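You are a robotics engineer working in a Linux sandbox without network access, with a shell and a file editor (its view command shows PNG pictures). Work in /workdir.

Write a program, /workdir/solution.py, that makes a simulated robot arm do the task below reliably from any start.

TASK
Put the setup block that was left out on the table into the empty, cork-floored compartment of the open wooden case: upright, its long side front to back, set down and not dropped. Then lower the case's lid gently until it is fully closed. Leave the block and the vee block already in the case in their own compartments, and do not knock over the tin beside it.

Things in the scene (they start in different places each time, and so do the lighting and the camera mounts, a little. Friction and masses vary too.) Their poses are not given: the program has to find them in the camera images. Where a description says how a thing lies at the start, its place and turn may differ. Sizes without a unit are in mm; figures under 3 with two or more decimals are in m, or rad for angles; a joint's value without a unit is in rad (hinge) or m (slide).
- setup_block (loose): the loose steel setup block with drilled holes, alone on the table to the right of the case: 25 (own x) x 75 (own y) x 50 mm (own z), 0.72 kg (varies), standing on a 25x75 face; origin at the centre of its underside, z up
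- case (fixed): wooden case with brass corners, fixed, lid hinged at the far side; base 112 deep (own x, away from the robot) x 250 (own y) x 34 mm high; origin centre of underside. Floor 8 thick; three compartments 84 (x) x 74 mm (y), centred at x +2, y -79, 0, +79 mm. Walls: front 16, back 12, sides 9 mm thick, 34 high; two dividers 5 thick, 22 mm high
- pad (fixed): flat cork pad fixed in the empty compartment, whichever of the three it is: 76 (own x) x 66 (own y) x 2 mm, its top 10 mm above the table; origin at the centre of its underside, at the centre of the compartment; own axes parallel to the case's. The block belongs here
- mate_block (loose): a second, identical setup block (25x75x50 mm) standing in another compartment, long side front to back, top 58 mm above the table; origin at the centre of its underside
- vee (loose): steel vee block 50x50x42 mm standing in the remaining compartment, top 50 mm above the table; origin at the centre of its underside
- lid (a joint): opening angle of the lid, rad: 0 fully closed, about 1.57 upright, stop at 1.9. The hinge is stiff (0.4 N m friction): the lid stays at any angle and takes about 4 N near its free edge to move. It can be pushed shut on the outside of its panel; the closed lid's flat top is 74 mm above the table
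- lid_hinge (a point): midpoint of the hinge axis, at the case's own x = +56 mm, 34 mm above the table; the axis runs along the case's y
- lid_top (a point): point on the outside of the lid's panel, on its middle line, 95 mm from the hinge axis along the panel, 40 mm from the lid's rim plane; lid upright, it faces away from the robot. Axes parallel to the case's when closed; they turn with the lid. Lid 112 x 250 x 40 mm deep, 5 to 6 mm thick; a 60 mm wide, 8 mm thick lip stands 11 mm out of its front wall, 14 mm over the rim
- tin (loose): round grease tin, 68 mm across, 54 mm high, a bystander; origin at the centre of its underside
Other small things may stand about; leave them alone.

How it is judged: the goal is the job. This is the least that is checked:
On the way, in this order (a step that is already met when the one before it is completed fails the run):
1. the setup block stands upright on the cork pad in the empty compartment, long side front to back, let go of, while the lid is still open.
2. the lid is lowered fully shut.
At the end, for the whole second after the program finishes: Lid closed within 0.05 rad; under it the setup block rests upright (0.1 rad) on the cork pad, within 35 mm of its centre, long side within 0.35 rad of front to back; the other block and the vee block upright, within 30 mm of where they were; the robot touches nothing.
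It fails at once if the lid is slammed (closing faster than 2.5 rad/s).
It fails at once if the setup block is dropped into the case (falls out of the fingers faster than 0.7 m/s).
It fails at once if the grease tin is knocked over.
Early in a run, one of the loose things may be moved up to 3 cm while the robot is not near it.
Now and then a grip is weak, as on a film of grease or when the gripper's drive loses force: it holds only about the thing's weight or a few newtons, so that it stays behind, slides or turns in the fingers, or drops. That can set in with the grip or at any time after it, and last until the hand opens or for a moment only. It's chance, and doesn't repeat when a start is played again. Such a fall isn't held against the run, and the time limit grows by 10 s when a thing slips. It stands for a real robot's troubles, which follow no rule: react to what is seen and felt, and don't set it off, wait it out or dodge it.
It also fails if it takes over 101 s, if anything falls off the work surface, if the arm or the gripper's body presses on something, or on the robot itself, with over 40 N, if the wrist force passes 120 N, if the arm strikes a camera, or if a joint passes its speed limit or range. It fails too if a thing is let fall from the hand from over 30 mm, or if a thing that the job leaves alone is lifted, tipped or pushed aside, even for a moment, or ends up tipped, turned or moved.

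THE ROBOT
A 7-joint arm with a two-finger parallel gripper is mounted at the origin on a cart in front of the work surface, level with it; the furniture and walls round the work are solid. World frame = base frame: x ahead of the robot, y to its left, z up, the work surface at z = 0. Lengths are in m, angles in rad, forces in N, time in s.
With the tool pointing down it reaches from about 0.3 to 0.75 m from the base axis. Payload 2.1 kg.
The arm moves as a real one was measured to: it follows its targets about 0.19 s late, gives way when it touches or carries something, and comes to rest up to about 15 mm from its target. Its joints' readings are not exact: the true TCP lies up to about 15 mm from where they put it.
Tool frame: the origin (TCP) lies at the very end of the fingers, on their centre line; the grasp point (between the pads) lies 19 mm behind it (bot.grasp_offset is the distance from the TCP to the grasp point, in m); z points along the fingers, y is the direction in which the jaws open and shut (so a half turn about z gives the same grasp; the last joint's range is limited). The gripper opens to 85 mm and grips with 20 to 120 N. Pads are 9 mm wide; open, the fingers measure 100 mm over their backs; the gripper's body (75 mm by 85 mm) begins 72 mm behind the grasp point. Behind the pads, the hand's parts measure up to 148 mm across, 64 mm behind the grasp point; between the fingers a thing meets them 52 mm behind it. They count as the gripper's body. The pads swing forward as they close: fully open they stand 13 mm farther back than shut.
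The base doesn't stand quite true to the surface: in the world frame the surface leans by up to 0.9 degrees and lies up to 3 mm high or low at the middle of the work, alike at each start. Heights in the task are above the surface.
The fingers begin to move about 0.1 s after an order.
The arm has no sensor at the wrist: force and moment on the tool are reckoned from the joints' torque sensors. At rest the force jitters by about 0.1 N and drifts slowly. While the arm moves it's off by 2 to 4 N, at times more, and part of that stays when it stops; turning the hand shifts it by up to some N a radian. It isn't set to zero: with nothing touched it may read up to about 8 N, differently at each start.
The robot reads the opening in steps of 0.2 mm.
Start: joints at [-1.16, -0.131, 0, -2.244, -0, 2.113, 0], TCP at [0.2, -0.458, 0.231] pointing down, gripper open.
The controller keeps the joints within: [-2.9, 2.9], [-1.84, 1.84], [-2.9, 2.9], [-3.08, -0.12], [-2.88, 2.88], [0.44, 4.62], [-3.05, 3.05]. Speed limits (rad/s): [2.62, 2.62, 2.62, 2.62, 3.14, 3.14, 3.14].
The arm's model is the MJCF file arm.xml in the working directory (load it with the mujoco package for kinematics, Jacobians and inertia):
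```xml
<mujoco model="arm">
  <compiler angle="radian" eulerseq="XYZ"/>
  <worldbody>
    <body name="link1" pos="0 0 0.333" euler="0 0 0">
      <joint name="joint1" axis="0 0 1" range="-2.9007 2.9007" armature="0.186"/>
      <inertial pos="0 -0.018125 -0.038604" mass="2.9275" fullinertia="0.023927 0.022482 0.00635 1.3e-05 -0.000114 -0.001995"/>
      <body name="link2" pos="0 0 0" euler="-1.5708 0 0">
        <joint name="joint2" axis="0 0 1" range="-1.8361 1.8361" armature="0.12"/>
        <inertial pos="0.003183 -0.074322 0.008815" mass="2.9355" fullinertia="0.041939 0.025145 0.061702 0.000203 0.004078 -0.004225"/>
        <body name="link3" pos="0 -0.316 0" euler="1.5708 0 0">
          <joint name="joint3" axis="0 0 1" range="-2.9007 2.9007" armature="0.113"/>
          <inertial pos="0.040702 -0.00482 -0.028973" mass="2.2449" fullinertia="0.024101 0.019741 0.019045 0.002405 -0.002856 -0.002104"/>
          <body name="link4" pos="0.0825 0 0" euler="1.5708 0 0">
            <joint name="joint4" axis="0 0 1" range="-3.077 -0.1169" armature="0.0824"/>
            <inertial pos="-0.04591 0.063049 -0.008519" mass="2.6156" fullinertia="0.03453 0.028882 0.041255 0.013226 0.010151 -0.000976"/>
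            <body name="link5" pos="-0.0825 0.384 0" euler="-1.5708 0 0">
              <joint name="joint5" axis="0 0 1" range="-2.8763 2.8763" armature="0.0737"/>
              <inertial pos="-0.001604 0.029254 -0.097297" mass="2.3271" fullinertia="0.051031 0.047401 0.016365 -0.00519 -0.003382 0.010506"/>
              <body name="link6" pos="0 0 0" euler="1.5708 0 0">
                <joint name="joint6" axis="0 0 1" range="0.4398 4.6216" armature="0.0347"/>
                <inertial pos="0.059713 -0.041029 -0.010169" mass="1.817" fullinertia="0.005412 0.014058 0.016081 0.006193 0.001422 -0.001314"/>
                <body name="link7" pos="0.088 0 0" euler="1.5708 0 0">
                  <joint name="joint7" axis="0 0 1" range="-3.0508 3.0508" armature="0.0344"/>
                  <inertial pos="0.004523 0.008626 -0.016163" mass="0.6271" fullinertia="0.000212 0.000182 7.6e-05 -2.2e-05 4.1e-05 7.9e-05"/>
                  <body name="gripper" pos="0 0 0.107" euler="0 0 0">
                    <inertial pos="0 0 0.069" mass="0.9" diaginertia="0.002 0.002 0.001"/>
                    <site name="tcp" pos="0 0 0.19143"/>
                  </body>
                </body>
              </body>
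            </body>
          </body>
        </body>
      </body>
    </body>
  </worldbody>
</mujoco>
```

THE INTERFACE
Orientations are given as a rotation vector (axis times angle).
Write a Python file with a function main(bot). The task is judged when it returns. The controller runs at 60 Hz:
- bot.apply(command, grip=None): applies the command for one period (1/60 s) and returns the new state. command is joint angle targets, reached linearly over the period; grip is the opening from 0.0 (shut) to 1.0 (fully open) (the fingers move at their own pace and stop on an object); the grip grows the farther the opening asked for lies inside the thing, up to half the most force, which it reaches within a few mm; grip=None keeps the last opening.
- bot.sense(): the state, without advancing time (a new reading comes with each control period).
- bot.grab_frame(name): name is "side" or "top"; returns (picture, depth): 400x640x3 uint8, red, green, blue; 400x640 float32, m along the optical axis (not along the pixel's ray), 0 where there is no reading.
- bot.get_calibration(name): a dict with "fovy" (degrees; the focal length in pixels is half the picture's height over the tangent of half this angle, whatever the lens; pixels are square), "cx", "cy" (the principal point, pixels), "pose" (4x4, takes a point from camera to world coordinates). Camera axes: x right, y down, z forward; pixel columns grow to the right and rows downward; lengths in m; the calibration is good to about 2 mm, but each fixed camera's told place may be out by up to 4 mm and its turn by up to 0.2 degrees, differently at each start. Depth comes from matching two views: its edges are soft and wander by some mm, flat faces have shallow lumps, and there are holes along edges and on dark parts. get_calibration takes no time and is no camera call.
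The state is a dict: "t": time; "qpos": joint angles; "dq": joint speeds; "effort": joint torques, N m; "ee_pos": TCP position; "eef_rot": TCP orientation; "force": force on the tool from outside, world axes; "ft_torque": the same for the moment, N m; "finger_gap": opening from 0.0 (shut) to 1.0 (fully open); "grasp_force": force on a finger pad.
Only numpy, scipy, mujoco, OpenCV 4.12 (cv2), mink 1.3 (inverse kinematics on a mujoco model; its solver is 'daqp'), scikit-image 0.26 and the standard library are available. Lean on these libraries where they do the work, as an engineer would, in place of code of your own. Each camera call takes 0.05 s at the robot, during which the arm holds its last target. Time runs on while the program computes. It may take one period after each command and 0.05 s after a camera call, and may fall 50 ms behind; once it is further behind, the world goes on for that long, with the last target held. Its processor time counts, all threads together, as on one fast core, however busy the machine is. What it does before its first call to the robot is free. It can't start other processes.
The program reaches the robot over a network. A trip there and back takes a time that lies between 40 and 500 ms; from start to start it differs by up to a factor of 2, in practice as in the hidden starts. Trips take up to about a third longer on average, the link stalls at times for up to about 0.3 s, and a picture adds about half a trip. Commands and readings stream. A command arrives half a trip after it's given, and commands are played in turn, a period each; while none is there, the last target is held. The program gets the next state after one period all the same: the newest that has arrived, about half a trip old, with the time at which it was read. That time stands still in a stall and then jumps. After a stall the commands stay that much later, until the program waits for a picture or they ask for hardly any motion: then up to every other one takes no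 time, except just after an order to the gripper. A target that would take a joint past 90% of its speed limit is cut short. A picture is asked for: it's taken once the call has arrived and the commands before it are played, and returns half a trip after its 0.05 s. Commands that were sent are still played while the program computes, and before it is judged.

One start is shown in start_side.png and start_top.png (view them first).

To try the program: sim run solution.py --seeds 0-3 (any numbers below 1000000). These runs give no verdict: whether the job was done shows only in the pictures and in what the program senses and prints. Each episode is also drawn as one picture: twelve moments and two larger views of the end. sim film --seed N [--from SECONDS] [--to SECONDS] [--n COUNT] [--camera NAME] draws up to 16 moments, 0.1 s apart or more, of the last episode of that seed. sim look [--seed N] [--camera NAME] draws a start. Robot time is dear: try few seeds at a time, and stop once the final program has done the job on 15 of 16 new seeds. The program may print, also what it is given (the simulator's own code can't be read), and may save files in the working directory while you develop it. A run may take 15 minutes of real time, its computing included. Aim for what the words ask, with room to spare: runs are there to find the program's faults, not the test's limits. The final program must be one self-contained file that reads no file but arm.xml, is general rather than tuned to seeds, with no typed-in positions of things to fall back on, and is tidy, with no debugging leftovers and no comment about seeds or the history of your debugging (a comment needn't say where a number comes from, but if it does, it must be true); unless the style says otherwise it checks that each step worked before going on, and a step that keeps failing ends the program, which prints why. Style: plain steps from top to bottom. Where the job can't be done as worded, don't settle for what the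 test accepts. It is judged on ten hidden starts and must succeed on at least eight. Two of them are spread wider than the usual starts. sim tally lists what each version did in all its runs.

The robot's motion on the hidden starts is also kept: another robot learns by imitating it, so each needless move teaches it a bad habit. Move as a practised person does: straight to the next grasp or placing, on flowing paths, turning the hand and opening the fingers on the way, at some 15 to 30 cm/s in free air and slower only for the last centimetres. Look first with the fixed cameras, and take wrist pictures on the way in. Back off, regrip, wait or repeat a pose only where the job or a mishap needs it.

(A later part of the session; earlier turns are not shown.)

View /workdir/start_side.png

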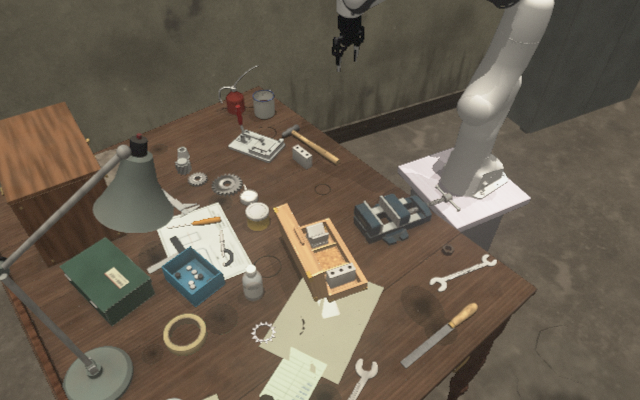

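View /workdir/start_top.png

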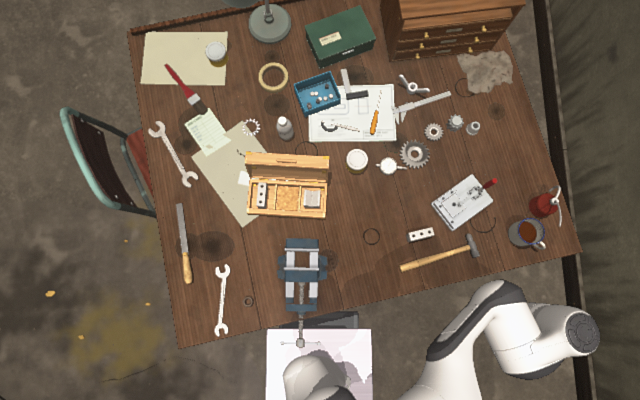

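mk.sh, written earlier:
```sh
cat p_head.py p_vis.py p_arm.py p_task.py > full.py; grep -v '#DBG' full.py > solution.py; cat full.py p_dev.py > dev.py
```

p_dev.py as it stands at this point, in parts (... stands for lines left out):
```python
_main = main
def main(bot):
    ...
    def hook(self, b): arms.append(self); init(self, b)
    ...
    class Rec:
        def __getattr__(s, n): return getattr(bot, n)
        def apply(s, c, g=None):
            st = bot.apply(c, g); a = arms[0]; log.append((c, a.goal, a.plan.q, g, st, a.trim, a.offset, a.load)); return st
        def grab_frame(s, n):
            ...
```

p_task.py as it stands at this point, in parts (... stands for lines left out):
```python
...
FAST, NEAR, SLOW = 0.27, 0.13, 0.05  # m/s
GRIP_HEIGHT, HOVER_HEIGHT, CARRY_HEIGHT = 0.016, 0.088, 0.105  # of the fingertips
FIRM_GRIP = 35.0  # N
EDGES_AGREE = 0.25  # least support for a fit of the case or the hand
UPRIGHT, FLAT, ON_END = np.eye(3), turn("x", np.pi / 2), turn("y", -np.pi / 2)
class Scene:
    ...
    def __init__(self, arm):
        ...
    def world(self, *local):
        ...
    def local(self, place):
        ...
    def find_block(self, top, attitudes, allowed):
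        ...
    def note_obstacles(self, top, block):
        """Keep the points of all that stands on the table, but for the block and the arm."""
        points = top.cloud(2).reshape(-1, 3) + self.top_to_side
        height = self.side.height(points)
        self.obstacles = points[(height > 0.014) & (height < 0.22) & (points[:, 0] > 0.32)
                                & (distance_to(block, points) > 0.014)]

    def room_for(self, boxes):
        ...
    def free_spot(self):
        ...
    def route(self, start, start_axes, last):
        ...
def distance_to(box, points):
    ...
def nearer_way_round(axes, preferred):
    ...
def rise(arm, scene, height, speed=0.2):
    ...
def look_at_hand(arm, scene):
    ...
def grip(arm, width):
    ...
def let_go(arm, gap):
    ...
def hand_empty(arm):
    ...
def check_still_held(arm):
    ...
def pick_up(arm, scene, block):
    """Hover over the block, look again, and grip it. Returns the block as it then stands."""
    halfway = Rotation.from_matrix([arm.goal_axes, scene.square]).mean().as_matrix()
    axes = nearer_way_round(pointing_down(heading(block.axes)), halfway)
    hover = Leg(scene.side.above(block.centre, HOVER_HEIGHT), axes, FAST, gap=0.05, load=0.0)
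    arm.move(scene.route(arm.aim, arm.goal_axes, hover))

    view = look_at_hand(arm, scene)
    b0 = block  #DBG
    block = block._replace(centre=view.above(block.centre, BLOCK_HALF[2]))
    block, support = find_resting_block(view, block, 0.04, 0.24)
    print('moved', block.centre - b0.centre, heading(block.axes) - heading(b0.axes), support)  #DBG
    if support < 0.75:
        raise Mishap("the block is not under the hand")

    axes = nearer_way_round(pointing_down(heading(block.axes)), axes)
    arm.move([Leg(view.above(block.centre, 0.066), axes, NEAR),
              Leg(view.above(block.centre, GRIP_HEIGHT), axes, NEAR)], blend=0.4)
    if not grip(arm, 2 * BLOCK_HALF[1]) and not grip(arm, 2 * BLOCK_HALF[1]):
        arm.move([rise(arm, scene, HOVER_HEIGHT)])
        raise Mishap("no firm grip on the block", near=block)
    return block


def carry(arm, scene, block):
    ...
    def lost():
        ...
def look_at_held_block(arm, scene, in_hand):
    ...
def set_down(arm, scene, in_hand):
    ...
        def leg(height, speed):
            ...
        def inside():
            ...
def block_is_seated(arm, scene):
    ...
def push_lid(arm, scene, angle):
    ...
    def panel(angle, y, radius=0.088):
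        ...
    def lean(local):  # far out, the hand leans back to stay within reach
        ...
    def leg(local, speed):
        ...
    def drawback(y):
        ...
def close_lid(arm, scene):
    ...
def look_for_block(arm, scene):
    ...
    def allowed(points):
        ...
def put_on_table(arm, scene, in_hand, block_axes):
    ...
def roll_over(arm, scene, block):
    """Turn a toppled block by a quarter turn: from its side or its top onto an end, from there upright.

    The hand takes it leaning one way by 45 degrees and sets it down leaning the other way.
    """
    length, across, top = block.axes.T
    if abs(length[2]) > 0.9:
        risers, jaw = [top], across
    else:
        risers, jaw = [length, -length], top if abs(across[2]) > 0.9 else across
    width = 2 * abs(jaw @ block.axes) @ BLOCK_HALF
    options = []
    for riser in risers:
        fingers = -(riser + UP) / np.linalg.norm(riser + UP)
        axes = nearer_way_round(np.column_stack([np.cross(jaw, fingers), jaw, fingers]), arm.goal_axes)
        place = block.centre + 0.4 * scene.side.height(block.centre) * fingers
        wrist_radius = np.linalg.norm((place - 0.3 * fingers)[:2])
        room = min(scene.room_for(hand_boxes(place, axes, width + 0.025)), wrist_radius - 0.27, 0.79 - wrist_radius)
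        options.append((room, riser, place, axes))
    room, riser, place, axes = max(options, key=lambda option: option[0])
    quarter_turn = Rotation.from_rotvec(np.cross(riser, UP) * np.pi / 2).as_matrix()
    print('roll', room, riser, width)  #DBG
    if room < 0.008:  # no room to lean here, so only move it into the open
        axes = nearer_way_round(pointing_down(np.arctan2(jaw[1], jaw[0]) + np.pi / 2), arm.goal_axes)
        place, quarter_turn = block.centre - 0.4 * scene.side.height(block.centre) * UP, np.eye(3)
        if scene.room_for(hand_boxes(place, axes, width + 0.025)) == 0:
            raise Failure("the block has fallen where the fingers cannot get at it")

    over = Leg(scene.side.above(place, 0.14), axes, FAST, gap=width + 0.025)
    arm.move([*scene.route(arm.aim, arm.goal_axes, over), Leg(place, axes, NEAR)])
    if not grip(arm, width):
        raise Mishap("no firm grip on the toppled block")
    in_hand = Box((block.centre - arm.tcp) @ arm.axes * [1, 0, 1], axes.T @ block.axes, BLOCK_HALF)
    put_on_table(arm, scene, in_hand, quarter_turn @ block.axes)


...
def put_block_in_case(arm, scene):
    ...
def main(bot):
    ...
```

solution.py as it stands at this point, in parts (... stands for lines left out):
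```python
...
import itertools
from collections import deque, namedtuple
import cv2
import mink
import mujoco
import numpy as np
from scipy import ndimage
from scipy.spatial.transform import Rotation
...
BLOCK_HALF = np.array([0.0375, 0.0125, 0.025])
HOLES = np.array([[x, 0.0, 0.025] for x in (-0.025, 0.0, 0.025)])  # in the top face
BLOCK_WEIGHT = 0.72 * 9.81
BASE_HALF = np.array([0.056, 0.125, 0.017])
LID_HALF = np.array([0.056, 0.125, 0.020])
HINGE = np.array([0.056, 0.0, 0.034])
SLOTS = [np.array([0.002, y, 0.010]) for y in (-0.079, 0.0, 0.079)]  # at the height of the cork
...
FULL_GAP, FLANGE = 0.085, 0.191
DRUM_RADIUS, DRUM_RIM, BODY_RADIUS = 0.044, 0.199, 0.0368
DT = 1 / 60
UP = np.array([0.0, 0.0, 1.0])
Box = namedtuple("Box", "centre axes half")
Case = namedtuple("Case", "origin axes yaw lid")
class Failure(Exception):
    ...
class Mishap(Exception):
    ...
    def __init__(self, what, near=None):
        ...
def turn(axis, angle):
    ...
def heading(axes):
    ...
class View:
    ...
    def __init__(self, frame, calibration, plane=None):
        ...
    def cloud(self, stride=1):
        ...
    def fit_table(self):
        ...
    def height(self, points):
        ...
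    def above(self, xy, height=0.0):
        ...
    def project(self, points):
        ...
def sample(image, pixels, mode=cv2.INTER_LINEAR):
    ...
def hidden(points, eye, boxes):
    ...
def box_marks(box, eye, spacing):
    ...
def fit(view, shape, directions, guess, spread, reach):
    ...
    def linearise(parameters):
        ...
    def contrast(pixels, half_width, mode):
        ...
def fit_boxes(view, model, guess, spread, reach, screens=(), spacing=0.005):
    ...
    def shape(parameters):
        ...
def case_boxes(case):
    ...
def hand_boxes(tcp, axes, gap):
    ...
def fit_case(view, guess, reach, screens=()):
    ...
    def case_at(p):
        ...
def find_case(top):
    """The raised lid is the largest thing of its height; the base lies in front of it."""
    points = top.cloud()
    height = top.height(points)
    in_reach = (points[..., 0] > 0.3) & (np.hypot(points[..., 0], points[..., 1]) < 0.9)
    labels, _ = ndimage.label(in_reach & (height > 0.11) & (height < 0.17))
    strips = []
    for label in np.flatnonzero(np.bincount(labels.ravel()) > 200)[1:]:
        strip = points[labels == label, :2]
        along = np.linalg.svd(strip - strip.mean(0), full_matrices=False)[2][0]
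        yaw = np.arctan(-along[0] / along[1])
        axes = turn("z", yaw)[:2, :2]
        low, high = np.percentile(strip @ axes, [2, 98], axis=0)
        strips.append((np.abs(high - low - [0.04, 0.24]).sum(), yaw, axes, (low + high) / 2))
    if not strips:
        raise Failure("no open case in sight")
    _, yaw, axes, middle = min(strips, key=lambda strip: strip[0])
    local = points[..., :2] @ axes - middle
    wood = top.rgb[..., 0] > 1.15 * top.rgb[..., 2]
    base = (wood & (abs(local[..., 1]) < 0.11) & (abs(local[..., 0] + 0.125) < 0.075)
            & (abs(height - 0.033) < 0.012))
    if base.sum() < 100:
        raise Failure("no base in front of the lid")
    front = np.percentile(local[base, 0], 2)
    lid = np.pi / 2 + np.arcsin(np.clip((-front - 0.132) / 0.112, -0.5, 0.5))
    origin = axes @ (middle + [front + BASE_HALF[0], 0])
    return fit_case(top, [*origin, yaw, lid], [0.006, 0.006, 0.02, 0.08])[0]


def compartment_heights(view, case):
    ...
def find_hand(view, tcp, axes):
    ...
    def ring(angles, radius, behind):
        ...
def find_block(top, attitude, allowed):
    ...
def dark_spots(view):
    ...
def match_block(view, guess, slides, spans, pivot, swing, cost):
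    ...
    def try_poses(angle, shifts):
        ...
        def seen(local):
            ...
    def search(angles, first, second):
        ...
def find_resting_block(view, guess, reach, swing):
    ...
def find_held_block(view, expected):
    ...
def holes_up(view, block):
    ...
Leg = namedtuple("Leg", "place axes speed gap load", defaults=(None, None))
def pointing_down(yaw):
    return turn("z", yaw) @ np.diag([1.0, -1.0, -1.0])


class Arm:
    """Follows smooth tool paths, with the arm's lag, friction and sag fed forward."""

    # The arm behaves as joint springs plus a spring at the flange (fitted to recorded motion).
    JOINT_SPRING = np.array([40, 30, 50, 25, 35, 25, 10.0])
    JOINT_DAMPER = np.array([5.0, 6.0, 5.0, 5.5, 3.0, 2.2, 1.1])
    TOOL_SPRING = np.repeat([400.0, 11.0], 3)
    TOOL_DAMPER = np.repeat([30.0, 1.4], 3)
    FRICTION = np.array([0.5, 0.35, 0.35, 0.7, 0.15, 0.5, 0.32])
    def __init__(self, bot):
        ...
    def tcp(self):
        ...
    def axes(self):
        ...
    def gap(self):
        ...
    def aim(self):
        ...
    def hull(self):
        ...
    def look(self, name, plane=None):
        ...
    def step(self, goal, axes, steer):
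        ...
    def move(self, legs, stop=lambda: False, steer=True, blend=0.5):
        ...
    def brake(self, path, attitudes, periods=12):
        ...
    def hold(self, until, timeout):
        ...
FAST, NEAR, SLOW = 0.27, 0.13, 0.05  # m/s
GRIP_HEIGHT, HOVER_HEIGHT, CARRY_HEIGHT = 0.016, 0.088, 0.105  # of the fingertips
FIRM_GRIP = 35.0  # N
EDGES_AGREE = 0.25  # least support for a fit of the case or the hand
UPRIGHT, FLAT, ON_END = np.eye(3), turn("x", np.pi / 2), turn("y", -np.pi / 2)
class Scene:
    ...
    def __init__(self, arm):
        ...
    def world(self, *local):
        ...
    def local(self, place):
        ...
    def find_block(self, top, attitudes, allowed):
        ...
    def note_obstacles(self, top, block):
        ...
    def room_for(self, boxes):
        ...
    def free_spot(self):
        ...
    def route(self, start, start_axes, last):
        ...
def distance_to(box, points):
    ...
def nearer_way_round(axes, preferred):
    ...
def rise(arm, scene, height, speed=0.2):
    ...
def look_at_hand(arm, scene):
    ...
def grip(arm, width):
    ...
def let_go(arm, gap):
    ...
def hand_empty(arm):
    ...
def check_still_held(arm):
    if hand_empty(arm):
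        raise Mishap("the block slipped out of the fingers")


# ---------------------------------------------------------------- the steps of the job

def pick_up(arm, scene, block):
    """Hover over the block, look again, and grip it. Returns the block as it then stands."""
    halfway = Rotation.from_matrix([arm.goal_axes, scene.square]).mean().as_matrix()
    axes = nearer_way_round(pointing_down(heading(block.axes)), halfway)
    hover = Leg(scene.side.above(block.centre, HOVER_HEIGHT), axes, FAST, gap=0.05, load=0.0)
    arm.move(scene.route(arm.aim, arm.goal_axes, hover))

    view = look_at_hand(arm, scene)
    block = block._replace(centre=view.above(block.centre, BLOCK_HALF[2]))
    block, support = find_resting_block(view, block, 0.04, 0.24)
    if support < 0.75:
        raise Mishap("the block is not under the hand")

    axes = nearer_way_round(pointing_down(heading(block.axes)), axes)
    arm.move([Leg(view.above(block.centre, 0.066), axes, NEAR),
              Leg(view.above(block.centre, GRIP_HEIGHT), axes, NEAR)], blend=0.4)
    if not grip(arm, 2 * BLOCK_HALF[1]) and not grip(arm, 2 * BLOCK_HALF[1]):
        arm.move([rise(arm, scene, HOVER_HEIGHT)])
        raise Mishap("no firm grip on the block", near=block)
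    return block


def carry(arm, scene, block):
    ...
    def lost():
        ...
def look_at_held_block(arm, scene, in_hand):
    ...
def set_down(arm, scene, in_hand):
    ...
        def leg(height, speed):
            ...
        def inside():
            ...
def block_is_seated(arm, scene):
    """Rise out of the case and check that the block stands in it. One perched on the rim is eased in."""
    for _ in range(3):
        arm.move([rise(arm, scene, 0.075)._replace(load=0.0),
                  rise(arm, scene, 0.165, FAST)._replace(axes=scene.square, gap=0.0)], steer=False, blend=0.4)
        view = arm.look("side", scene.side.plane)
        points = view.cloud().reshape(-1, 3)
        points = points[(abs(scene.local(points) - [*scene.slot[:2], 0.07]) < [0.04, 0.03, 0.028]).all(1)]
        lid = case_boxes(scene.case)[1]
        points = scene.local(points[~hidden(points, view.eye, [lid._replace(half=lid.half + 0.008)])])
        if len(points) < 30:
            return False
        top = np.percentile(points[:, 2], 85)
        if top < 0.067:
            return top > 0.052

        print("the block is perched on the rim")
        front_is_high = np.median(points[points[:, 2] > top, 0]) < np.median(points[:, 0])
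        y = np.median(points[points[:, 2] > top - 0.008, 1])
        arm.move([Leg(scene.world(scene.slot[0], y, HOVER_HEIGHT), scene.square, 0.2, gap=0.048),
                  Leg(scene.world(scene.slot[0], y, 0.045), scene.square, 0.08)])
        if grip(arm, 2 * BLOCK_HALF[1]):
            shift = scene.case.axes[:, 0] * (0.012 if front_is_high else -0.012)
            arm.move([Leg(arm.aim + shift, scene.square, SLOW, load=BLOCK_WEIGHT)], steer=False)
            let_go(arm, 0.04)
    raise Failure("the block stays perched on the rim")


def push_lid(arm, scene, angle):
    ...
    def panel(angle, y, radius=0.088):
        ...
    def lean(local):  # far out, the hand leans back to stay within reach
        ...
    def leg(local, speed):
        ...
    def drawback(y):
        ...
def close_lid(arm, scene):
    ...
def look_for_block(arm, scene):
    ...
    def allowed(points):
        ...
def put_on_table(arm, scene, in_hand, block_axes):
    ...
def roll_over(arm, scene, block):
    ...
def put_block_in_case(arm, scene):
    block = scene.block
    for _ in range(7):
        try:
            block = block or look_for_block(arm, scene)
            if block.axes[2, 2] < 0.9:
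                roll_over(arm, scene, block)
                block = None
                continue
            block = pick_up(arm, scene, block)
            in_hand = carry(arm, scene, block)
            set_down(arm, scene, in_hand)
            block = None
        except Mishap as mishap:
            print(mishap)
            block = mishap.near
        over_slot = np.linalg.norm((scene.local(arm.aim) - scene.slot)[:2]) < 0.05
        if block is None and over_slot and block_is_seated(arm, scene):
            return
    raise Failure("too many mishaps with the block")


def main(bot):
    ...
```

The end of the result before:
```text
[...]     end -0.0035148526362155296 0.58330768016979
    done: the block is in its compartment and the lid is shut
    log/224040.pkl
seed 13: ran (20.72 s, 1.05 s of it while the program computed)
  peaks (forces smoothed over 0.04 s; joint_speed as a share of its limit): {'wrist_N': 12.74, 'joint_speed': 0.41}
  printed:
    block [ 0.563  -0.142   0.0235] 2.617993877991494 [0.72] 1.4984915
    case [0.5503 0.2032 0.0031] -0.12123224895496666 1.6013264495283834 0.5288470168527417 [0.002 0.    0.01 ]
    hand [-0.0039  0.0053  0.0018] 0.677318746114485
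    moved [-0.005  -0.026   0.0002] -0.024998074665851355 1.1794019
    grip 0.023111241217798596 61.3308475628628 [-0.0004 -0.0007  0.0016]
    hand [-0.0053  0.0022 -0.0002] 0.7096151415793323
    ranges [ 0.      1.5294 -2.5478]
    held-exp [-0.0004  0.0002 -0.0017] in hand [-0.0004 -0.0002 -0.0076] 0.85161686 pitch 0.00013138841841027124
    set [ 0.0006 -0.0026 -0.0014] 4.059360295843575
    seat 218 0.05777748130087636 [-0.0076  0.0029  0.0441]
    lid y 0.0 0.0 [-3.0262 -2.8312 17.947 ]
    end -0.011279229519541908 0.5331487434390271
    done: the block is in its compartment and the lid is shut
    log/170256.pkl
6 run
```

```bash
cd /workdir; sim film --seed 13 --from 8 --to 19.5 --n 16
```

```text
picture: /workdir/pics/part_0_13.png
```

View /workdir/pics/part_0_13.png

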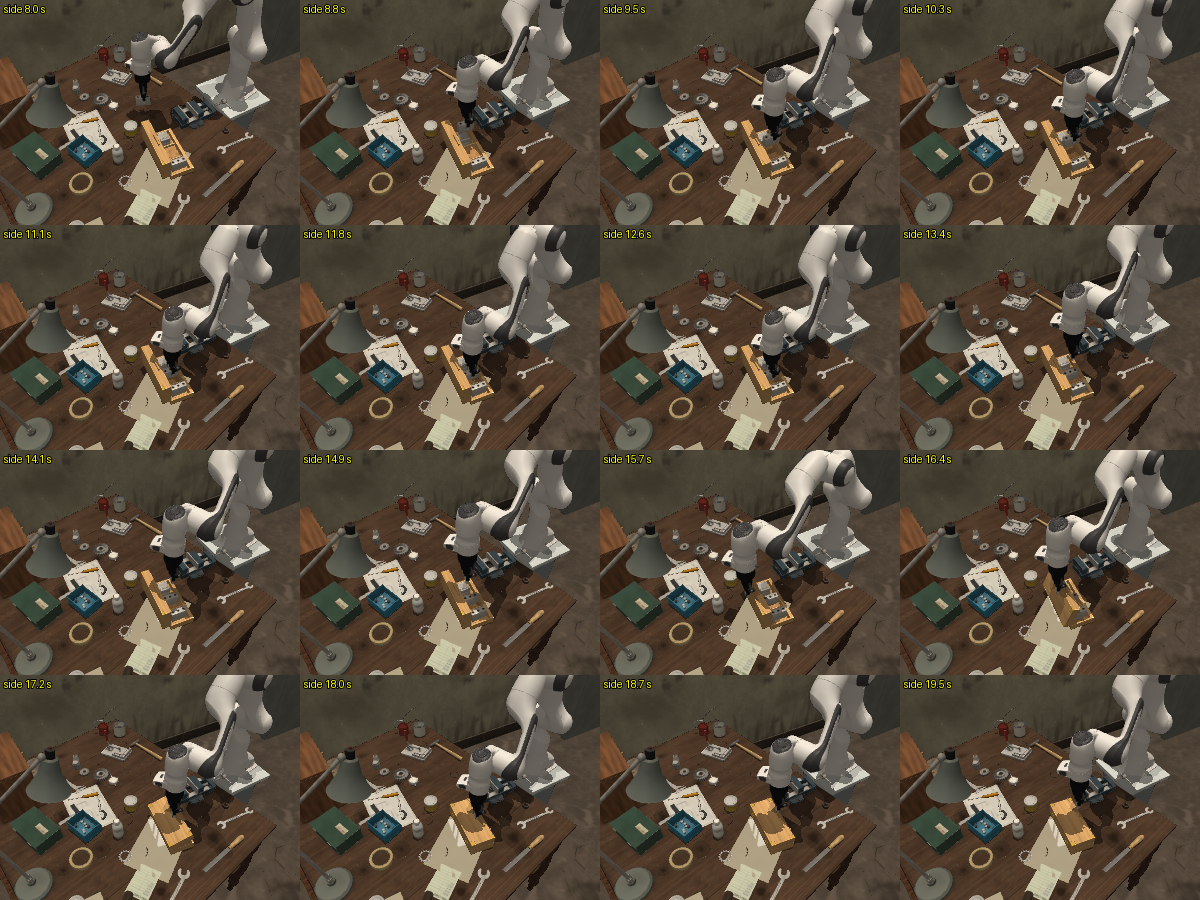

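```bash
cd /workdir; cat > fault.py <<'E'
import sys
name,code=sys.argv[1],sys.argv[2]
s=open('dev.py').read()
s=s.replace("st = bot.apply(c, g);","g = fault(g, log); st = bot.apply(c, g);")
pre='''
F = dict(n=None)
def since(log):
    if F['n'] is None and log and log[-1][4]['grasp_force'] > 35: F['n'] = len(log)
    return -1 if F['n'] is None else len(log) - F['n']
def fault(g, log): return g
'''
open(name,'w').write(s+pre+code.replace('\\n','\n')+'\n')
E
python fault.py fa.py 'def fault(g, log): return 0.36 if 50 < since(log) < 70 else g'
python fault.py fb.py '_sd=set_down\ndef set_down(arm, scene, ih):\n    s=scene.slot; scene.slot=s+[0.007 if s[1]<0 else -0.007,0,0]\n    try: _sd(arm,scene,ih)\n    finally: scene.slot=s'
python fault.py fc.py '_l=look_at_held_block\ndef look_at_held_block(*a):\n    F.setdefault("k",0); return _l(*a)\ndef fault(g, log):\n    if "k" in F: F["k"]+=1\n    return 0.36 if 2 < F.get("k",0) < 20 else g'
sim run fa.py --seeds 1,11; sim run fb.py --seeds 3,8;  sim run fc.py --seeds 9,11
```

```text
seed 1: ran (30.52 s, 2.71 s of it while the program computed)
  peaks (forces smoothed over 0.04 s; joint_speed as a share of its limit): {'wrist_N': 14.57, 'joint_speed': 0.49}
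  printed:
    block [ 0.4765 -0.305   0.0209] 1.7453292519943295 [0.75] 1.5600002
    case [0.5633 0.1583 0.004 ] 0.2208969321797599 1.6865687582989073 0.6274750621637185 [0.002 0.    0.01 ]
    hand [-0.0003  0.0079  0.0011] 0.7391407826169174
    moved [-0.002   0.0045  0.002 ] 0.0 1.2824672
    grip 0.022940046838407495 61.38546646554634 [0.0006 0.0002 0.0006]
    the block slipped out of the fingers
    block [ 0.48   -0.132   0.0211] 2.2689280275926285 [0.73, 0.41, 0.59] 1.5939901
    holes 0.9757028
    hand [-0.0003  0.0086  0.0035] 0.6596525210157727
    moved [-0.0015  0.0015  0.0013] 0.024998741400408697 1.0853757
    grip 0.0234536299765808 48.45635712146759 [ 0.0006 -0.0001  0.0011]
    hand [-0.0009  0.0051  0.0021] 0.5797909636670214
    ranges [ 0.      0.4519 -1.3034]
    held-exp [-0.0019 -0.0003 -0.0008] in hand [-0.0023 -0.0001 -0.0086] 0.85629845 pitch 0.0025299890121198024
    set [ 0.0004 -0.0015  0.0011] 6.504964740689555
    seat 181 0.06404010093036866 [-0.0119  0.0041  0.0494]
    lid y 0.0 0.0 [ 1.1286  2.6644 10.3666]
    end -0.01220219078347003 0.5348376821016357
    done: the block is in its compartment and the lid is shut
    log/30412.pkl
seed 11: ran (29.21 s, 3.4 s of it while the program computed)
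  peaks (forces smoothed over 0.04 s; joint_speed as a share of its limit): {'wrist_N': 9.8, 'joint_speed': 0.72}
  printed:
    block [ 0.536  -0.246   0.0201] 1.3962634015954636 [0.82] 1.5657029
    case [0.5869 0.15   0.0023] -0.23305390999848843 1.6379854347693166 0.603254261754391 [ 0.002 -0.079  0.01 ]
    hand [ 0.0047  0.0018 -0.0008] 0.6342761571232802
    moved [-0.0005  0.001   0.0002] 0.024999680464024232 1.2447556
    grip 0.0234536299765808 46.28663990729436 [ 0.0013 -0.0013  0.0015]
    the block slipped out of the fingers
    block [ 0.481  -0.112   0.0082] 1.7453292519943295 [0.38, 0.85, 0.47] 1.3062676
    holes 0.0
    roll 0.02484878453581513 [ 0.1736 -0.9848 -0.    ] 0.05000000000000002
    grip 0.04656487119437939 63.648049412040564 [-0.0014 -0.0015  0.0018]
    block [ 0.464  -0.253   0.0334] 0.17453292519943295 [0.55, 0.37, 0.74] 1.3004329
    holes 0.0
    roll 0.0 [-0.9888 -0.149   0.    ] 0.025000000000000012
    gave up: the block has fallen where the fingers cannot get at it
    log/122938.pkl
seed 1 drawn, picture: /workdir/pics/film_30_1.png
seed 11 drawn, picture: /workdir/pics/film_30_11.png
2 run
seed 3: ran (23.87 s, 1.43 s of it while the program computed)
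  peaks (forces smoothed over 0.04 s; joint_speed as a share of its limit): {'wrist_N': 14.49, 'joint_speed': 0.45}
  printed:
    block [ 0.512  -0.1195  0.0247] 2.792526803190927 [0.72] 1.6298183
    case [0.547  0.1561 0.004 ] 0.03771997440846339 1.6935100553520015 0.6510728487650261 [ 0.002 -0.079  0.01 ]
    hand [-0.0015  0.0064  0.0035] 0.8287090079753244
    moved [ 0.0185 -0.007   0.0002] -0.02499886856847544 1.1808656
    grip 0.0234536299765808 48.5663366317749 [-0.0003 -0.0008  0.0008]
    hand [0.0003 0.0085 0.0053] 0.6802129287762183
    ranges [0.     0.4883 0.6706]
    held-exp [-0.0011 -0.0003  0.0002] in hand [-0.0011  0.0002 -0.0066] 0.96590173 pitch 0.0018828815893166552
    the block touched down early, +30 mm from its middle
    hand [-0.0011  0.0059  0.0021] 0.775305776447281
    ranges [ 0.     -0.403  -4.6852]
    held-exp [ 0.0005  0.001  -0.0022] in hand [-0.0005 -0.0008 -0.0076] 0.89020115 pitch -0.0009296262246018621
    set [-0.0053 -0.0018 -0.001 ] 24.38005062841989
    seat 218 0.06135769681822 [-0.0069  0.0039  0.0461]
    lid y -0.049999999999999996 0.0 [-1.817   0.2515  4.8229]
    end -0.0024513857925955495 0.4052531871897655
    done: the block is in its compartment and the lid is shut
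    log/83903.pkl
seed 8: ran (25.72 s, 1.19 s of it while the program computed)
  peaks (forces smoothed over 0.04 s; joint_speed as a share of its limit): {'wrist_N': 13.82, 'joint_speed': 0.46}
  printed:
    block [ 0.454  -0.275   0.0232] 1.3962634015954636 [0.85] 1.6964107
    case [ 0.5893  0.1671 -0.0009] 0.14113104937123236 1.6370781323024528 0.5235743396565387 [0.002 0.079 0.01 ]
    hand [-0.0041 -0.0017  0.0014] 0.6934092310089075
    moved [0.018  0.003  0.0014] 0.0 1.1634228
    grip 0.023282435597189694 60.8641964168055 [ 0.0004 -0.001   0.0013]
    hand [-0.004  -0.0039 -0.0016] 0.4329971826811777
    ranges [ 0.     -0.2889 -2.4938]
    held-exp [-0.0036 -0.0001 -0.0013] in hand [-0.0045 -0.0004 -0.0094] 0.7211612 pitch 0.0016276094624041817
    the block touched down early, -47 mm from its middle
    hand [-0.0037 -0.0047 -0.0031] 0.42934331075319226
    ranges [ 0.     -1.1091 -3.1011]
    held-exp [-0.0015  0.0004 -0.0014] in hand [-0.0059 -0.001  -0.0096] 0.682891 pitch 0.0001918401844802299
    set [ 0.0027 -0.0011 -0.0006] 30.417413366944363
    seat 222 0.06415943776344672 [-0.0101  0.0052  0.0498]
    lid y 0.05000000000000002 0.0314662747999787 [8.7271 2.0389 3.4685]
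    end 0.009130294568814515 0.49268475548025203
    done: the block is in its compartment and the lid is shut
    log/31326.pkl
seed 3 drawn, picture: /workdir/pics/film_32_3.png
seed 8 drawn, picture: /workdir/pics/film_32_8.png
2 run
seed 9: ran (19.72 s, 1.07 s of it while the program computed)
  peaks (forces smoothed over 0.04 s; joint_speed as a share of its limit): {'wrist_N': 15.56, 'joint_speed': 0.48}
  printed:
    block [ 0.442  -0.2435  0.0235] 1.5707963267948966 [0.79] 1.6604391
    case [ 0.5815  0.1461 -0.0051] 0.14330426369886293 1.7515133151426627 0.6496095119735076 [0.002 0.    0.01 ]
    hand [ 0.0017  0.0051 -0.007 ] 0.787016082681366
    moved [ 0.019   0.0085 -0.0001] 0.02499905655312662 1.2798642
    grip 0.0234536299765808 48.22589993476868 [ 0.0005 -0.0002  0.0011]
    hand [-0.0004  0.0054 -0.0048] 0.5653952673278817
    ranges [ 0.     -0.1838 -3.2151]
    held-exp [-0.0011  0.0004 -0.0016] in hand [-0.0012 -0.0006 -0.0042] 0.88599956 pitch -0.00027544609587206386
    the block slipped out of the fingers
    seat 248 0.05921930279665135 [-0.008   0.0114  0.0452]
    lid y 0.0 0.0021278917111581626 [-0.737   3.6602  1.7014]
    end 0.000666255543202504 0.4895287844631639
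    done: the block is in its compartment and the lid is shut
    log/61572.pkl
seed 11: ran (23.1 s, 1.73 s of it while the program computed)
  peaks (forces smoothed over 0.04 s; joint_speed as a share of its limit): {'wrist_N': 15.06, 'joint_speed': 0.45}
  printed:
    block [ 0.536  -0.246   0.0201] 1.3962634015954636 [0.82] 1.5657029
    case [0.5869 0.15   0.0023] -0.23305390999848843 1.6379854347693166 0.603254261754391 [ 0.002 -0.079  0.01 ]
    hand [0.0046 0.0008 0.0007] 0.6220939086314131
    moved [-0.0005  0.0005  0.0002] 0.024999680464024232 1.2274833
    grip 0.023111241217798596 61.40475668083141 [0.0012 0.0002 0.0009]
    the block slipped out of the fingers
    hand [ 0.0049  0.0025 -0.0015] 0.5481603284386563
    moved [-0.0025  0.001   0.    ] 0.02499967059191377 1.2307783
    grip 0.023282435597189694 60.34356387681328 [-0.0008 -0.001  -0.0047]
    hand [0.0045 0.0038 0.002 ] 0.5938044967286911
    ranges [ 0.      0.6708 -0.0016]
    held-exp [ 0.0009 -0.0004 -0.0002] in hand [-0.0002  0.0001 -0.0101] 0.9654236 pitch -0.001158650509233316
    the block slipped out of the fingers
    seat 327 0.060495341541992535 [-0.0022  0.0087  0.0452]
    lid y -0.049999999999999996 0.0 [ 1.6537 -1.4511 16.7204]
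    end -0.01920802754397852 0.5977751525069026
    done: the block is in its compartment and the lid is shut
    log/122938.pkl
seed 9 drawn, picture: /workdir/pics/film_34_9.png
seed 11 drawn, picture: /workdir/pics/film_34_11.png
2 run
```

View /workdir/pics/film_30_11.png

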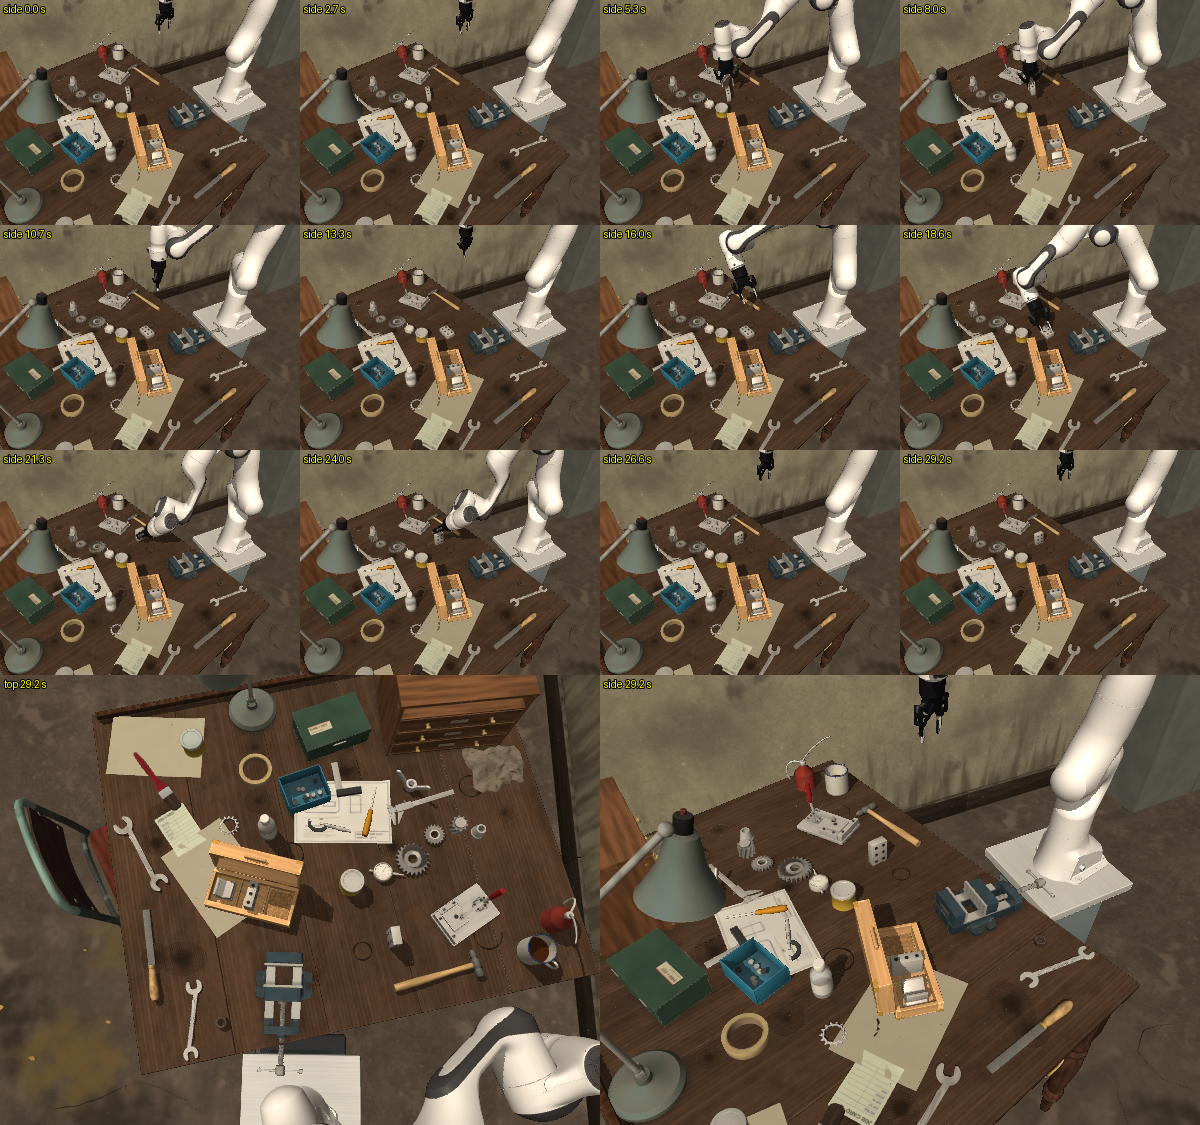

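```bash
cd /workdir; python - <<'E'
s=open('p_task.py').read()
s=s.replace('''        self.obstacles = points[(height > 0.014) & (height < 0.22) & (points[:, 0] > 0.32)
                                & (distance_to(block, points) > 0.014)]''','''        blur = 0.012 + 0.5 * self.side.height(block.centre)  # the taller, the softer its depth edges
        self.obstacles = points[(height > 0.014) & (height < 0.22) & (points[:, 0] > 0.32)
                                & (distance_to(block, points) > blur)]''')
s=s.replace("arm.move(scene.route(arm.aim, arm.goal_axes, hover))","arm.move(scene.route(arm.aim, arm.goal_axes, hover), steer=False)")
s=s.replace("Leg(place, axes, NEAR)])\n    if not grip","Leg(place, axes, NEAR)], steer=False)\n    if not grip")
open('p_task.py','w').write(s)
E
sh mk.sh
python fault.py fa.py 'def fault(g, log): return 0.36 if 50 < since(log) < 70 else g'
# turned in hand: grip with a tilted hand the first time, so that the block hangs askew when carried level
python fault.py fd.py '_g=grip\ndef grip(arm,w):\n    if "d" not in F:\n        F["d"]=1; a=arm.goal_axes; t=0.3 if arm.aim[0]>0.5 else -0.3\n        arm.move([Leg(arm.aim,a@turn("y",t),0.1)])\n    return _g(arm,w)'
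# perched: released on the rim
python fault.py fe.py 'def set_down(arm,scene,ih):\n    ih=look_at_held_block(arm,scene,ih); sole=ih.centre-ih.axes[:,2]*.025; a=scene.square\n    x=0.012 if scene.slot[1]>0 else -0.008\n    arm.move([Leg(scene.world(x,scene.slot[1],0.034)-a@sole,a,0.08)]); arm.hold(lambda:False,.4); let_go(arm,0.04)'
sim run fa.py --seeds 11,12; sim run fd.py --seeds 3,5;  sim run fe.py --seeds 8,3
```

```text
seed 11: ran (59.28 s, 5.57 s of it while the program computed)
  peaks (forces smoothed over 0.04 s; joint_speed as a share of its limit): {'wrist_N': 14.5, 'joint_speed': 0.74}
  printed:
    block [ 0.536  -0.246   0.0201] 1.3962634015954636 [0.82] 1.5657029
    case [0.5869 0.15   0.0023] -0.23305390999848843 1.6379854347693166 0.603254261754391 [ 0.002 -0.079  0.01 ]
    hand [ 0.0057  0.0033 -0.0005] 0.6564603678985225
    moved [-0.0005  0.0005  0.0002] 0.024999680464024232 1.2603382
    grip 0.023111241217798596 61.390973260137116 [ 0.0011  0.     -0.0006]
    the block slipped out of the fingers
    block [ 0.463  -0.1285  0.0084] 1.7453292519943295 [0.43, 0.81, 0.53] 1.2840846
    holes 0.01826655
    roll 0.04560593261030545 [ 0.1736 -0.9848 -0.    ] 0.05000000000000002
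    grip 0.0469072599531616 63.74045617165393 [-0.0026 -0.0028 -0.0009]
    block [ 0.463  -0.255   0.0334] 0.17453292519943295 [0.4, 0.4, 0.8] 1.298105
    holes 0.0
    roll 0.057269390623407905 [-0.9848 -0.1736  0.    ] 0.02500000000000001
    grip 0.0236248243559719 59.27145451438 [-0.0011  0.     -0.001 ]
    block [ 0.463  -0.2475  0.0209] 0.17453292519943295 [0.8, 0.42, 0.35] 1.5885719
    holes 0.97638494
    hand [0.0064 0.0039 0.0011] 0.7365398427723576
    moved [-0.0005  0.001  -0.0002] 0.0 1.2062973
    grip 0.0234536299765808 47.17106759548187 [ 0.0001 -0.002   0.0019]
    hand [0.0044 0.0022 0.0006] 0.5754907360464951
    ranges [ 0.      0.823  -2.7108]
    held-exp [-0.0013  0.0007 -0.0015] in hand [-0.0011 -0.0004 -0.0061] 0.8984605 pitch 0.003089093796255461
    set [ 0.0002  0.0004 -0.0007] 6.250598826020527
    seat 324 0.05882574228045939 [0.0025 0.0094 0.0442]
    lid y -0.049999999999999996 0.0 [1.789  1.9475 1.4546]
    end -0.022006800295411293 0.5983210684141841
    done: the block is in its compartment and the lid is shut
    log/122938.pkl
seed 12: ran (59.48 s, 4.8 s of it while the program computed)
  peaks (forces smoothed over 0.04 s; joint_speed as a share of its limit): {'wrist_N': 13.45, 'joint_speed': 0.74}
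  printed:
    block [ 0.518  -0.2925  0.0262] 0.5235987755982988 [0.87] 1.6559072
    case [0.5179 0.2593 0.0006] -0.16098392474892947 1.758509913932892 0.6787774236585388 [0.002 0.    0.01 ]
    hand [0.001  0.0073 0.0001] 0.736810864248783
    moved [ 0.002  -0.0025  0.0015] 0.024999363872948432 1.3266715
    grip 0.0234536299765808 49.305298088584095 [ 0.0004 -0.0005  0.0002]
    the block slipped out of the fingers
    block [ 0.4415 -0.1225  0.0142] 0.5235987755982988 [0.43, 0.83, 0.49] 1.3864437
    holes 0.6034492
    roll 0.05436129127066186 [-0.9197 -0.3927  0.0003] 0.05000000000000002
    grip 0.048276814988290395 36.56893827892418 [-0.0015  0.0012 -0.001 ]
    block [ 0.4745 -0.198   0.039 ] 1.9198621771937623 [0.51, 0.39, 0.75] 1.3973953
    holes 0.63873833
    roll 0.08442162922514328 [-0.3886  0.9214  0.0002] 0.025000000000000012
    grip 0.0236248243559719 59.092018604278564 [ 0.      0.0009 -0.0008]
    block [ 0.479  -0.196   0.0265] 1.9198621771937623 [0.81, 0.35, 0.65] 1.6787641
    holes 0.9600105
    hand [0.0006 0.0076 0.0016] 0.7551120522531284
    moved [ 0.002  -0.002   0.0013] 0.024999340911302737 1.2763876
    grip 0.023282435597189694 59.59169255838788 [0.0016 0.0012 0.0004]
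    hand [-0.0033  0.0028 -0.0021] 0.6922016095035448
    ranges [0.     1.1407 0.0236]
    held-exp [-0.0036  0.0004 -0.0003] in hand [-0.0033  0.0002 -0.012 ] 0.8628015 pitch -0.005420038254941409
    set [ 0.0003 -0.0036  0.0009] 5.070746242413705
    seat 324 0.06376450944429461 [0.0009 0.0018 0.0479]
    lid y 0.0 0.0 [3.6614 2.9629 3.6315]
    end -0.0026908829527944513 0.5821264647109781
    done: the block is in its compartment and the lid is shut
    log/224040.pkl
seed 11 drawn, picture: /workdir/pics/film_36_11.png
seed 12 drawn, picture: /workdir/pics/film_36_12.png
2 run
seed 3: ran (20.67 s, 1.48 s of it while the program computed)
  peaks (forces smoothed over 0.04 s; joint_speed as a share of its limit): {'wrist_N': 16.91, 'joint_speed': 0.66}
  printed:
    block [ 0.512  -0.1195  0.0247] 2.792526803190927 [0.72] 1.6298183
    case [0.547  0.1561 0.004 ] 0.03771997440846339 1.6935100553520015 0.6510728487650261 [ 0.002 -0.079  0.01 ]
    hand [-0.0019  0.0055  0.0023] 0.8070960165352552
    moved [ 0.018  -0.0065  0.0002] 0.0 1.1579272
    grip 0.0234536299765808 59.50430949626025 [ 0.0027 -0.0007 -0.0047]
    hand [-0.0004  0.007   0.005 ] 0.7110342625364403
    ranges [ 0.      0.9416 -0.    ]
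    held-exp [-0.0001 -0.0002 -0.0002] in hand [ 0.0012  0.0002 -0.011 ] 1.0377023 pitch -0.28552626996318214
    set [-0.0023 -0.0003  0.0008] 5.3029770751029695
    seat 250 0.0650589187685676 [-0.0083  0.0025  0.0495]
    lid y -0.049999999999999996 0.0 [-8.6565 -1.3521 28.7124]
    end -0.0071285059562023415 0.430887210506244
    done: the block is in its compartment and the lid is shut
    log/83903.pkl
seed 5: ran (35.38 s, 1.25 s of it while the program computed)
  peaks (forces smoothed over 0.04 s; joint_speed as a share of its limit): {'wrist_N': 13.4, 'joint_speed': 0.41}
  printed:
    block [ 0.4655 -0.203   0.0237] 1.7453292519943295 [0.83] 1.7177753
    case [ 0.529   0.2366 -0.0008] -0.1080489832848372 1.7480767110870592 0.6753850989978848 [0.002 0.079 0.01 ]
    hand [-0.0004  0.0042 -0.0011] 0.789817759029861
    moved [-0.0015 -0.     -0.0006] 0.0 1.2806835
    grip 0.023282435597189694 59.989568263990805 [ 0.     -0.0034  0.0002]
    hand [-0.0034  0.0014 -0.0013] 0.548360677140332
    ranges [ 0.     -1.4538  1.8328]
    held-exp [-0.002   0.0002  0.0014] in hand [-0.0079  0.0001 -0.009 ] 0.8156477 pitch 0.2329680006715194
    the block turned in the fingers
    hand [-0.0023  0.0011 -0.0039] 0.7968180567934446
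    moved [ 0.006   0.0065 -0.    ] -0.024999466961234076 1.2483814
    grip 0.023111241217798596 61.42343070168863 [-0.0021 -0.0009  0.0017]
    hand [-0.0037 -0.0003 -0.0033] 0.5081855428945604
    ranges [ 0.     -0.8914  2.3935]
    held-exp [-0.0027  0.0001  0.0016] in hand [-0.0008  0.0002 -0.0083] 0.8561526 pitch 0.009291199733646303
    set [0.0005 0.0008 0.0017] 15.941462423294604
    seat 361 0.06177364467463917 [0.0032 0.0051 0.0471]
    lid y 0.05000000000000002 0.0 [ 0.3685 -4.1617  3.6906]
    end 0.0007589722110543536 0.5241972043990496
    done: the block is in its compartment and the lid is shut
    log/48854.pkl
seed 3 drawn, picture: /workdir/pics/film_38_3.png
seed 5 drawn, picture: /workdir/pics/film_38_5.png
2 run
seed 8: ran (25.94 s, 1.18 s of it while the program computed)
  peaks (forces smoothed over 0.04 s; joint_speed as a share of its limit): {'wrist_N': 13.84, 'joint_speed': 0.46}
  printed:
    block [ 0.454  -0.275   0.0232] 1.3962634015954636 [0.85] 1.6964107
    case [ 0.5893  0.1671 -0.0009] 0.14113104937123236 1.6370781323024528 0.5235743396565387 [0.002 0.079 0.01 ]
    hand [-0.0048 -0.0052 -0.0007] 0.7716810415178997
    moved [0.017  0.0035 0.0014] 0.0 1.1104567
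    grip 0.023111241217798596 61.28230293484364 [ 0.0005 -0.001   0.0015]
    hand [-0.0044 -0.0051 -0.0031] 0.4543586492305442
    ranges [ 0.     -1.5485 -4.9531]
    held-exp [ 0.0008  0.0011 -0.0022] in hand [ 0.0001 -0.001  -0.0077] 0.6871438 pitch 0.0009142142361948337
    seat 259 0.0753866327809285 [-0.0078  0.0079  0.0552]
    the block is perched on the rim
    grip 0.022768852459016393 59.49918827934198 [-0.0012 -0.003  -0.0011]
    seat 227 0.06248217092292261 [-0.0093  0.0111  0.0477]
    lid y 0.05000000000000002 0.0314662747999787 [8.7598 0.8968 3.8696]
    end 0.007348036400918232 0.4842755300725751
    done: the block is in its compartment and the lid is shut
    log/31326.pkl
seed 3: ran (24.33 s, 1.52 s of it while the program computed)
  peaks (forces smoothed over 0.04 s; joint_speed as a share of its limit): {'wrist_N': 16.47, 'joint_speed': 0.44}
  printed:
    block [ 0.512  -0.1195  0.0247] 2.792526803190927 [0.72] 1.6298183
    case [0.547  0.1561 0.004 ] 0.03771997440846339 1.6935100553520015 0.6510728487650261 [ 0.002 -0.079  0.01 ]
    hand [-0.0009  0.0076  0.0042] 0.8095271189912371
    moved [ 0.0185 -0.0065  0.0002] -0.049997705267694315 1.1604606
    grip 0.023282435597189694 59.691051992960524 [-0.0008  0.0001  0.0003]
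    hand [0.0001 0.008  0.0045] 0.7285669413405059
    ranges [ 0.      4.4899 -1.3515]
    held-exp [-0.0023 -0.0007 -0.0018] in hand [-0.0016  0.0006 -0.0066] 0.9530567 pitch 0.0016922175368358108
    seat 279 0.07443682194678879 [-0.0089  0.0079  0.0535]
    the block is perched on the rim
    grip 0.023111241217798596 59.377287499378326 [-0.0008 -0.002  -0.0009]
    seat 217 0.06053819434206532 [-0.0076  0.0087  0.0455]
    lid y -0.049999999999999996 0.0 [-2.4901 -0.3406 15.4798]
    end -0.007556460249096087 0.4211133347723231
    done: the block is in its compartment and the lid is shut
    log/83903.pkl
seed 3 drawn, picture: /workdir/pics/film_40_3.png
seed 8 drawn, picture: /workdir/pics/film_40_8.png
2 run
```

```bash
cd /workdir; python - <<'E'
s=open('p_vis.py').read()
a=s.index("    wood = top.rgb");b=s.index("    lid = np.pi / 2 + np.arcsin")
s=s[:a]+'''    band = (abs(local[..., 1]) < 0.11) & (abs(local[..., 0] + 0.14) < 0.06)
    ahead, height = local[band, 0], height[band]
    raised = [x for x in np.arange(-0.19, -0.10, 0.002) if np.mean(
        np.r_[0, height[abs(ahead - x) < 0.002] > 0.017]) > 0.7]  # only the front wall spans the band
    if not raised:
        raise Failure("no base in front of the lid")
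    front = raised[0]
'''+s[b:]
s=s.replace("[0.006, 0.006, 0.02, 0.08])[0]","[0.009, 0.009, 0.04, 0.12])[0]")
open('p_vis.py','w').write(s)
s=open('p_task.py').read()
s=s.replace("if top < 0.067:","if top < 0.069:")
s=s.replace('''    if not grip(arm, 2 * BLOCK_HALF[1]) and not grip(arm, 2 * BLOCK_HALF[1]):
        arm.move([rise(arm, scene, HOVER_HEIGHT)])
''','''    if not any(grip(arm, 2 * BLOCK_HALF[1]) for _ in range(2)):
''')
s=s.replace('''def pick_up(arm, scene, block):
    """Hover over the block, look again, and grip it. Returns the block as it then stands."""''','''def pick_up(arm, scene, block, just_found):
    """Hover over the block, look again, and grip it. Returns the block as it then stands.

    A block that the top camera has only just found is taken even if the side camera cannot see it.
    """''')
s=s.replace('''    block, support = find_resting_block(view, block, 0.04, 0.24)
''','''    seen, support = find_resting_block(view, block, 0.04, 0.24)
''').replace("print('moved', block.centre - b0.centre, heading(block.axes)","print('moved', seen.centre - b0.centre, heading(seen.axes)")
s=s.replace('''    if support < 0.75:
        raise''','''    if support > 0.75:
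        block = seen
    elif not just_found:
        raise''')
s=s.replace('''            block = block or look_for_block(arm, scene)
''','''            lost = block is None
            if lost:
                block = look_for_block(arm, scene)
''').replace("block = pick_up(arm, scene, block)","block = pick_up(arm, scene, block, just_found=lost)")
open('p_task.py','w').write(s)
s=open('p_arm.py').read()
s=s.replace("# The arm behaves as joint springs plus a spring at the flange (fitted to recorded motion).","# The arm is modelled as springs and dampers at the joints and at the flange, with dry friction.")
open('p_arm.py','w').write(s)
E
sh mk.sh
cat > t9.py <<'E'
import pickle,glob,io,contextlib,time
exec(open('solution.py').read())
np.set_printoptions(precision=3,suppress=True,linewidth=200)
class Fake:
    def __init__(s,d): s.d=d;s.i=0;s.state=d['pics'][0][2];s.offset=np.zeros(3)
    tcp=Arm.tcp;axes=Arm.axes
    def look(s,n,plane=None):
        p=s.d['pics'][s.i];s.i+=1;return View(p[1],s.d['cal'][p[0]],plane)
_fc=fit_case;G=[]
def fit_case(v,g,*a):
    r=_fc(v,g,*a);G.append((np.array(g)-[*r[0].origin[:2],*r[0][2:]],r[1]));return r
for f in sorted(glob.glob('log/*')):
    d=pickle.load(open(f,'rb'));G.clear();sc=Scene(Fake(d))
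    second=find_block(sc.top,UPRIGHT,lambda p:(sc.local(p)[...,1]<-.13)&(np.linalg.norm((p-sc.block.centre)[...,:2],axis=-1)>.05))
    L=d['log'];t=np.array([l[4]['t'] for l in L]);P=sc.local(np.array([l[4]['ee_pos']+l[6] for l in L]));gap=np.array([l[4]['finger_gap'] for l in L])
    ang=np.arctan2(P[:,2]-.034,.056-P[:,0]);k=[i for i in range(len(L)-6) if gap[i]<.02 and np.hypot(P[i,2]-.034,.056-P[i,0])<.112 and t[i+6]>t[i]+.05]
    w=max([(ang[i]-ang[i+6])/(t[i+6]-t[i]) for i in k],default=0)
    print(f,G[0][0],round(G[0][1],2),G[1][0],round(G[1][1],2),'2nd',round(float(second[0]),2),second[1],'lid rate',round(w,2))
E
OMP_NUM_THREADS=1 python t9.py; python -m pyflakes solution.py; awk 'length>115' solution.py; wc solution.py
```

```text
log/122938.pkl [ 0.006 -0.001  0.016  0.001] 0.34 [-0.013 -0.003 -0.005  0.003] 0.6 2nd 0.63 [ 0.61  -0.148] lid rate 1.33
log/124577.pkl [ 0.004 -0.001  0.01   0.033] 0.3 [ 0.001 -0.004 -0.001 -0.021] 0.63 2nd 0.58 [ 0.583 -0.168] lid rate 1.28
log/141416.pkl [ 0.006 -0.001  0.013 -0.024] 0.48 [ 0.006 -0.003 -0.    -0.002] 0.67 2nd 0.63 [ 0.678 -0.005] lid rate 1.24
log/15114.pkl [ 0.008  0.002 -0.013 -0.028] 0.37 [ 0.    -0.005  0.006 -0.003] 0.62 2nd 0.57 [ 0.665 -0.018] lid rate 1.3
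log/170256.pkl [ 0.004 -0.002  0.013  0.017] 0.5 [ 0.004 -0.002  0.002  0.006] 0.53 2nd 0.65 [ 0.658 -0.018] lid rate 1.28
log/21354.pkl [ 0.003 -0.002  0.01  -0.005] 0.35 [-0.003 -0.004 -0.002 -0.003] 0.57 2nd 0.59 [ 0.643 -0.028] lid rate 1.29
log/224040.pkl [ 0.005 -0.002 -0.003 -0.017] 0.31 [-0.001 -0.001 -0.003 -0.009] 0.68 2nd 0.58 [ 0.613 -0.033] lid rate 1.27
log/28614.pkl [-0.001  0.001  0.006  0.06 ] 0.26 [ 0.004  0.005  0.002 -0.035] 0.57 2nd 0.59 [ 0.583 -0.145] lid rate 0
log/30412.pkl [ 0.004  0.002 -0.004  0.019] 0.38 [-0.006  0.001  0.002  0.008] 0.63 2nd 0.58 [ 0.545 -0.11 ] lid rate 1.3
log/312628.pkl [ 0.003  0.002  0.009 -0.005] 0.32 [-0.002  0.004 -0.003 -0.001] 0.62 2nd 0.56 [ 0.563 -0.055] lid rate 1.27
log/31326.pkl [-0.001  0.001  0.006  0.06 ] 0.26 [ 0.004  0.005  0.002 -0.037] 0.52 2nd 0.59 [ 0.583 -0.145] lid rate 1.29
log/48854.pkl [ 0.005 -0.005  0.01  -0.013] 0.3 [-0.002 -0.001  0.    -0.002] 0.68 2nd 0.6 [ 0.625 -0.093] lid rate 1.31
log/53139.pkl [ 0.004  0.001  0.009 -0.002] 0.34 [ 0.003 -0.003 -0.008  0.002] 0.65 2nd 0.57 [ 0.68  -0.048] lid rate 0
log/54188.pkl [ 0.004 -0.003  0.006  0.014] 0.38 [ 0.004  0.004  0.004 -0.004] 0.64 2nd 0.55 [ 0.583 -0.098] lid rate 1.28
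log/61572.pkl [ 0.004  0.001  0.009 -0.002] 0.34 [ 0.003 -0.003 -0.007  0.   ] 0.65 2nd 0.57 [ 0.68  -0.048] lid rate 1.31
log/83903.pkl [ 0.002  0.004 -0.011  0.017] 0.32 [-0.003 -0.006  0.001  0.004] 0.64 2nd 0.56 [ 0.583 -0.055] lid rate 1.29
        room = min(scene.room_for(hand_boxes(place, axes, width + 0.025)), wrist_radius - 0.27, 0.79 - wrist_radius)
  958  5404 46443 solution.py
```

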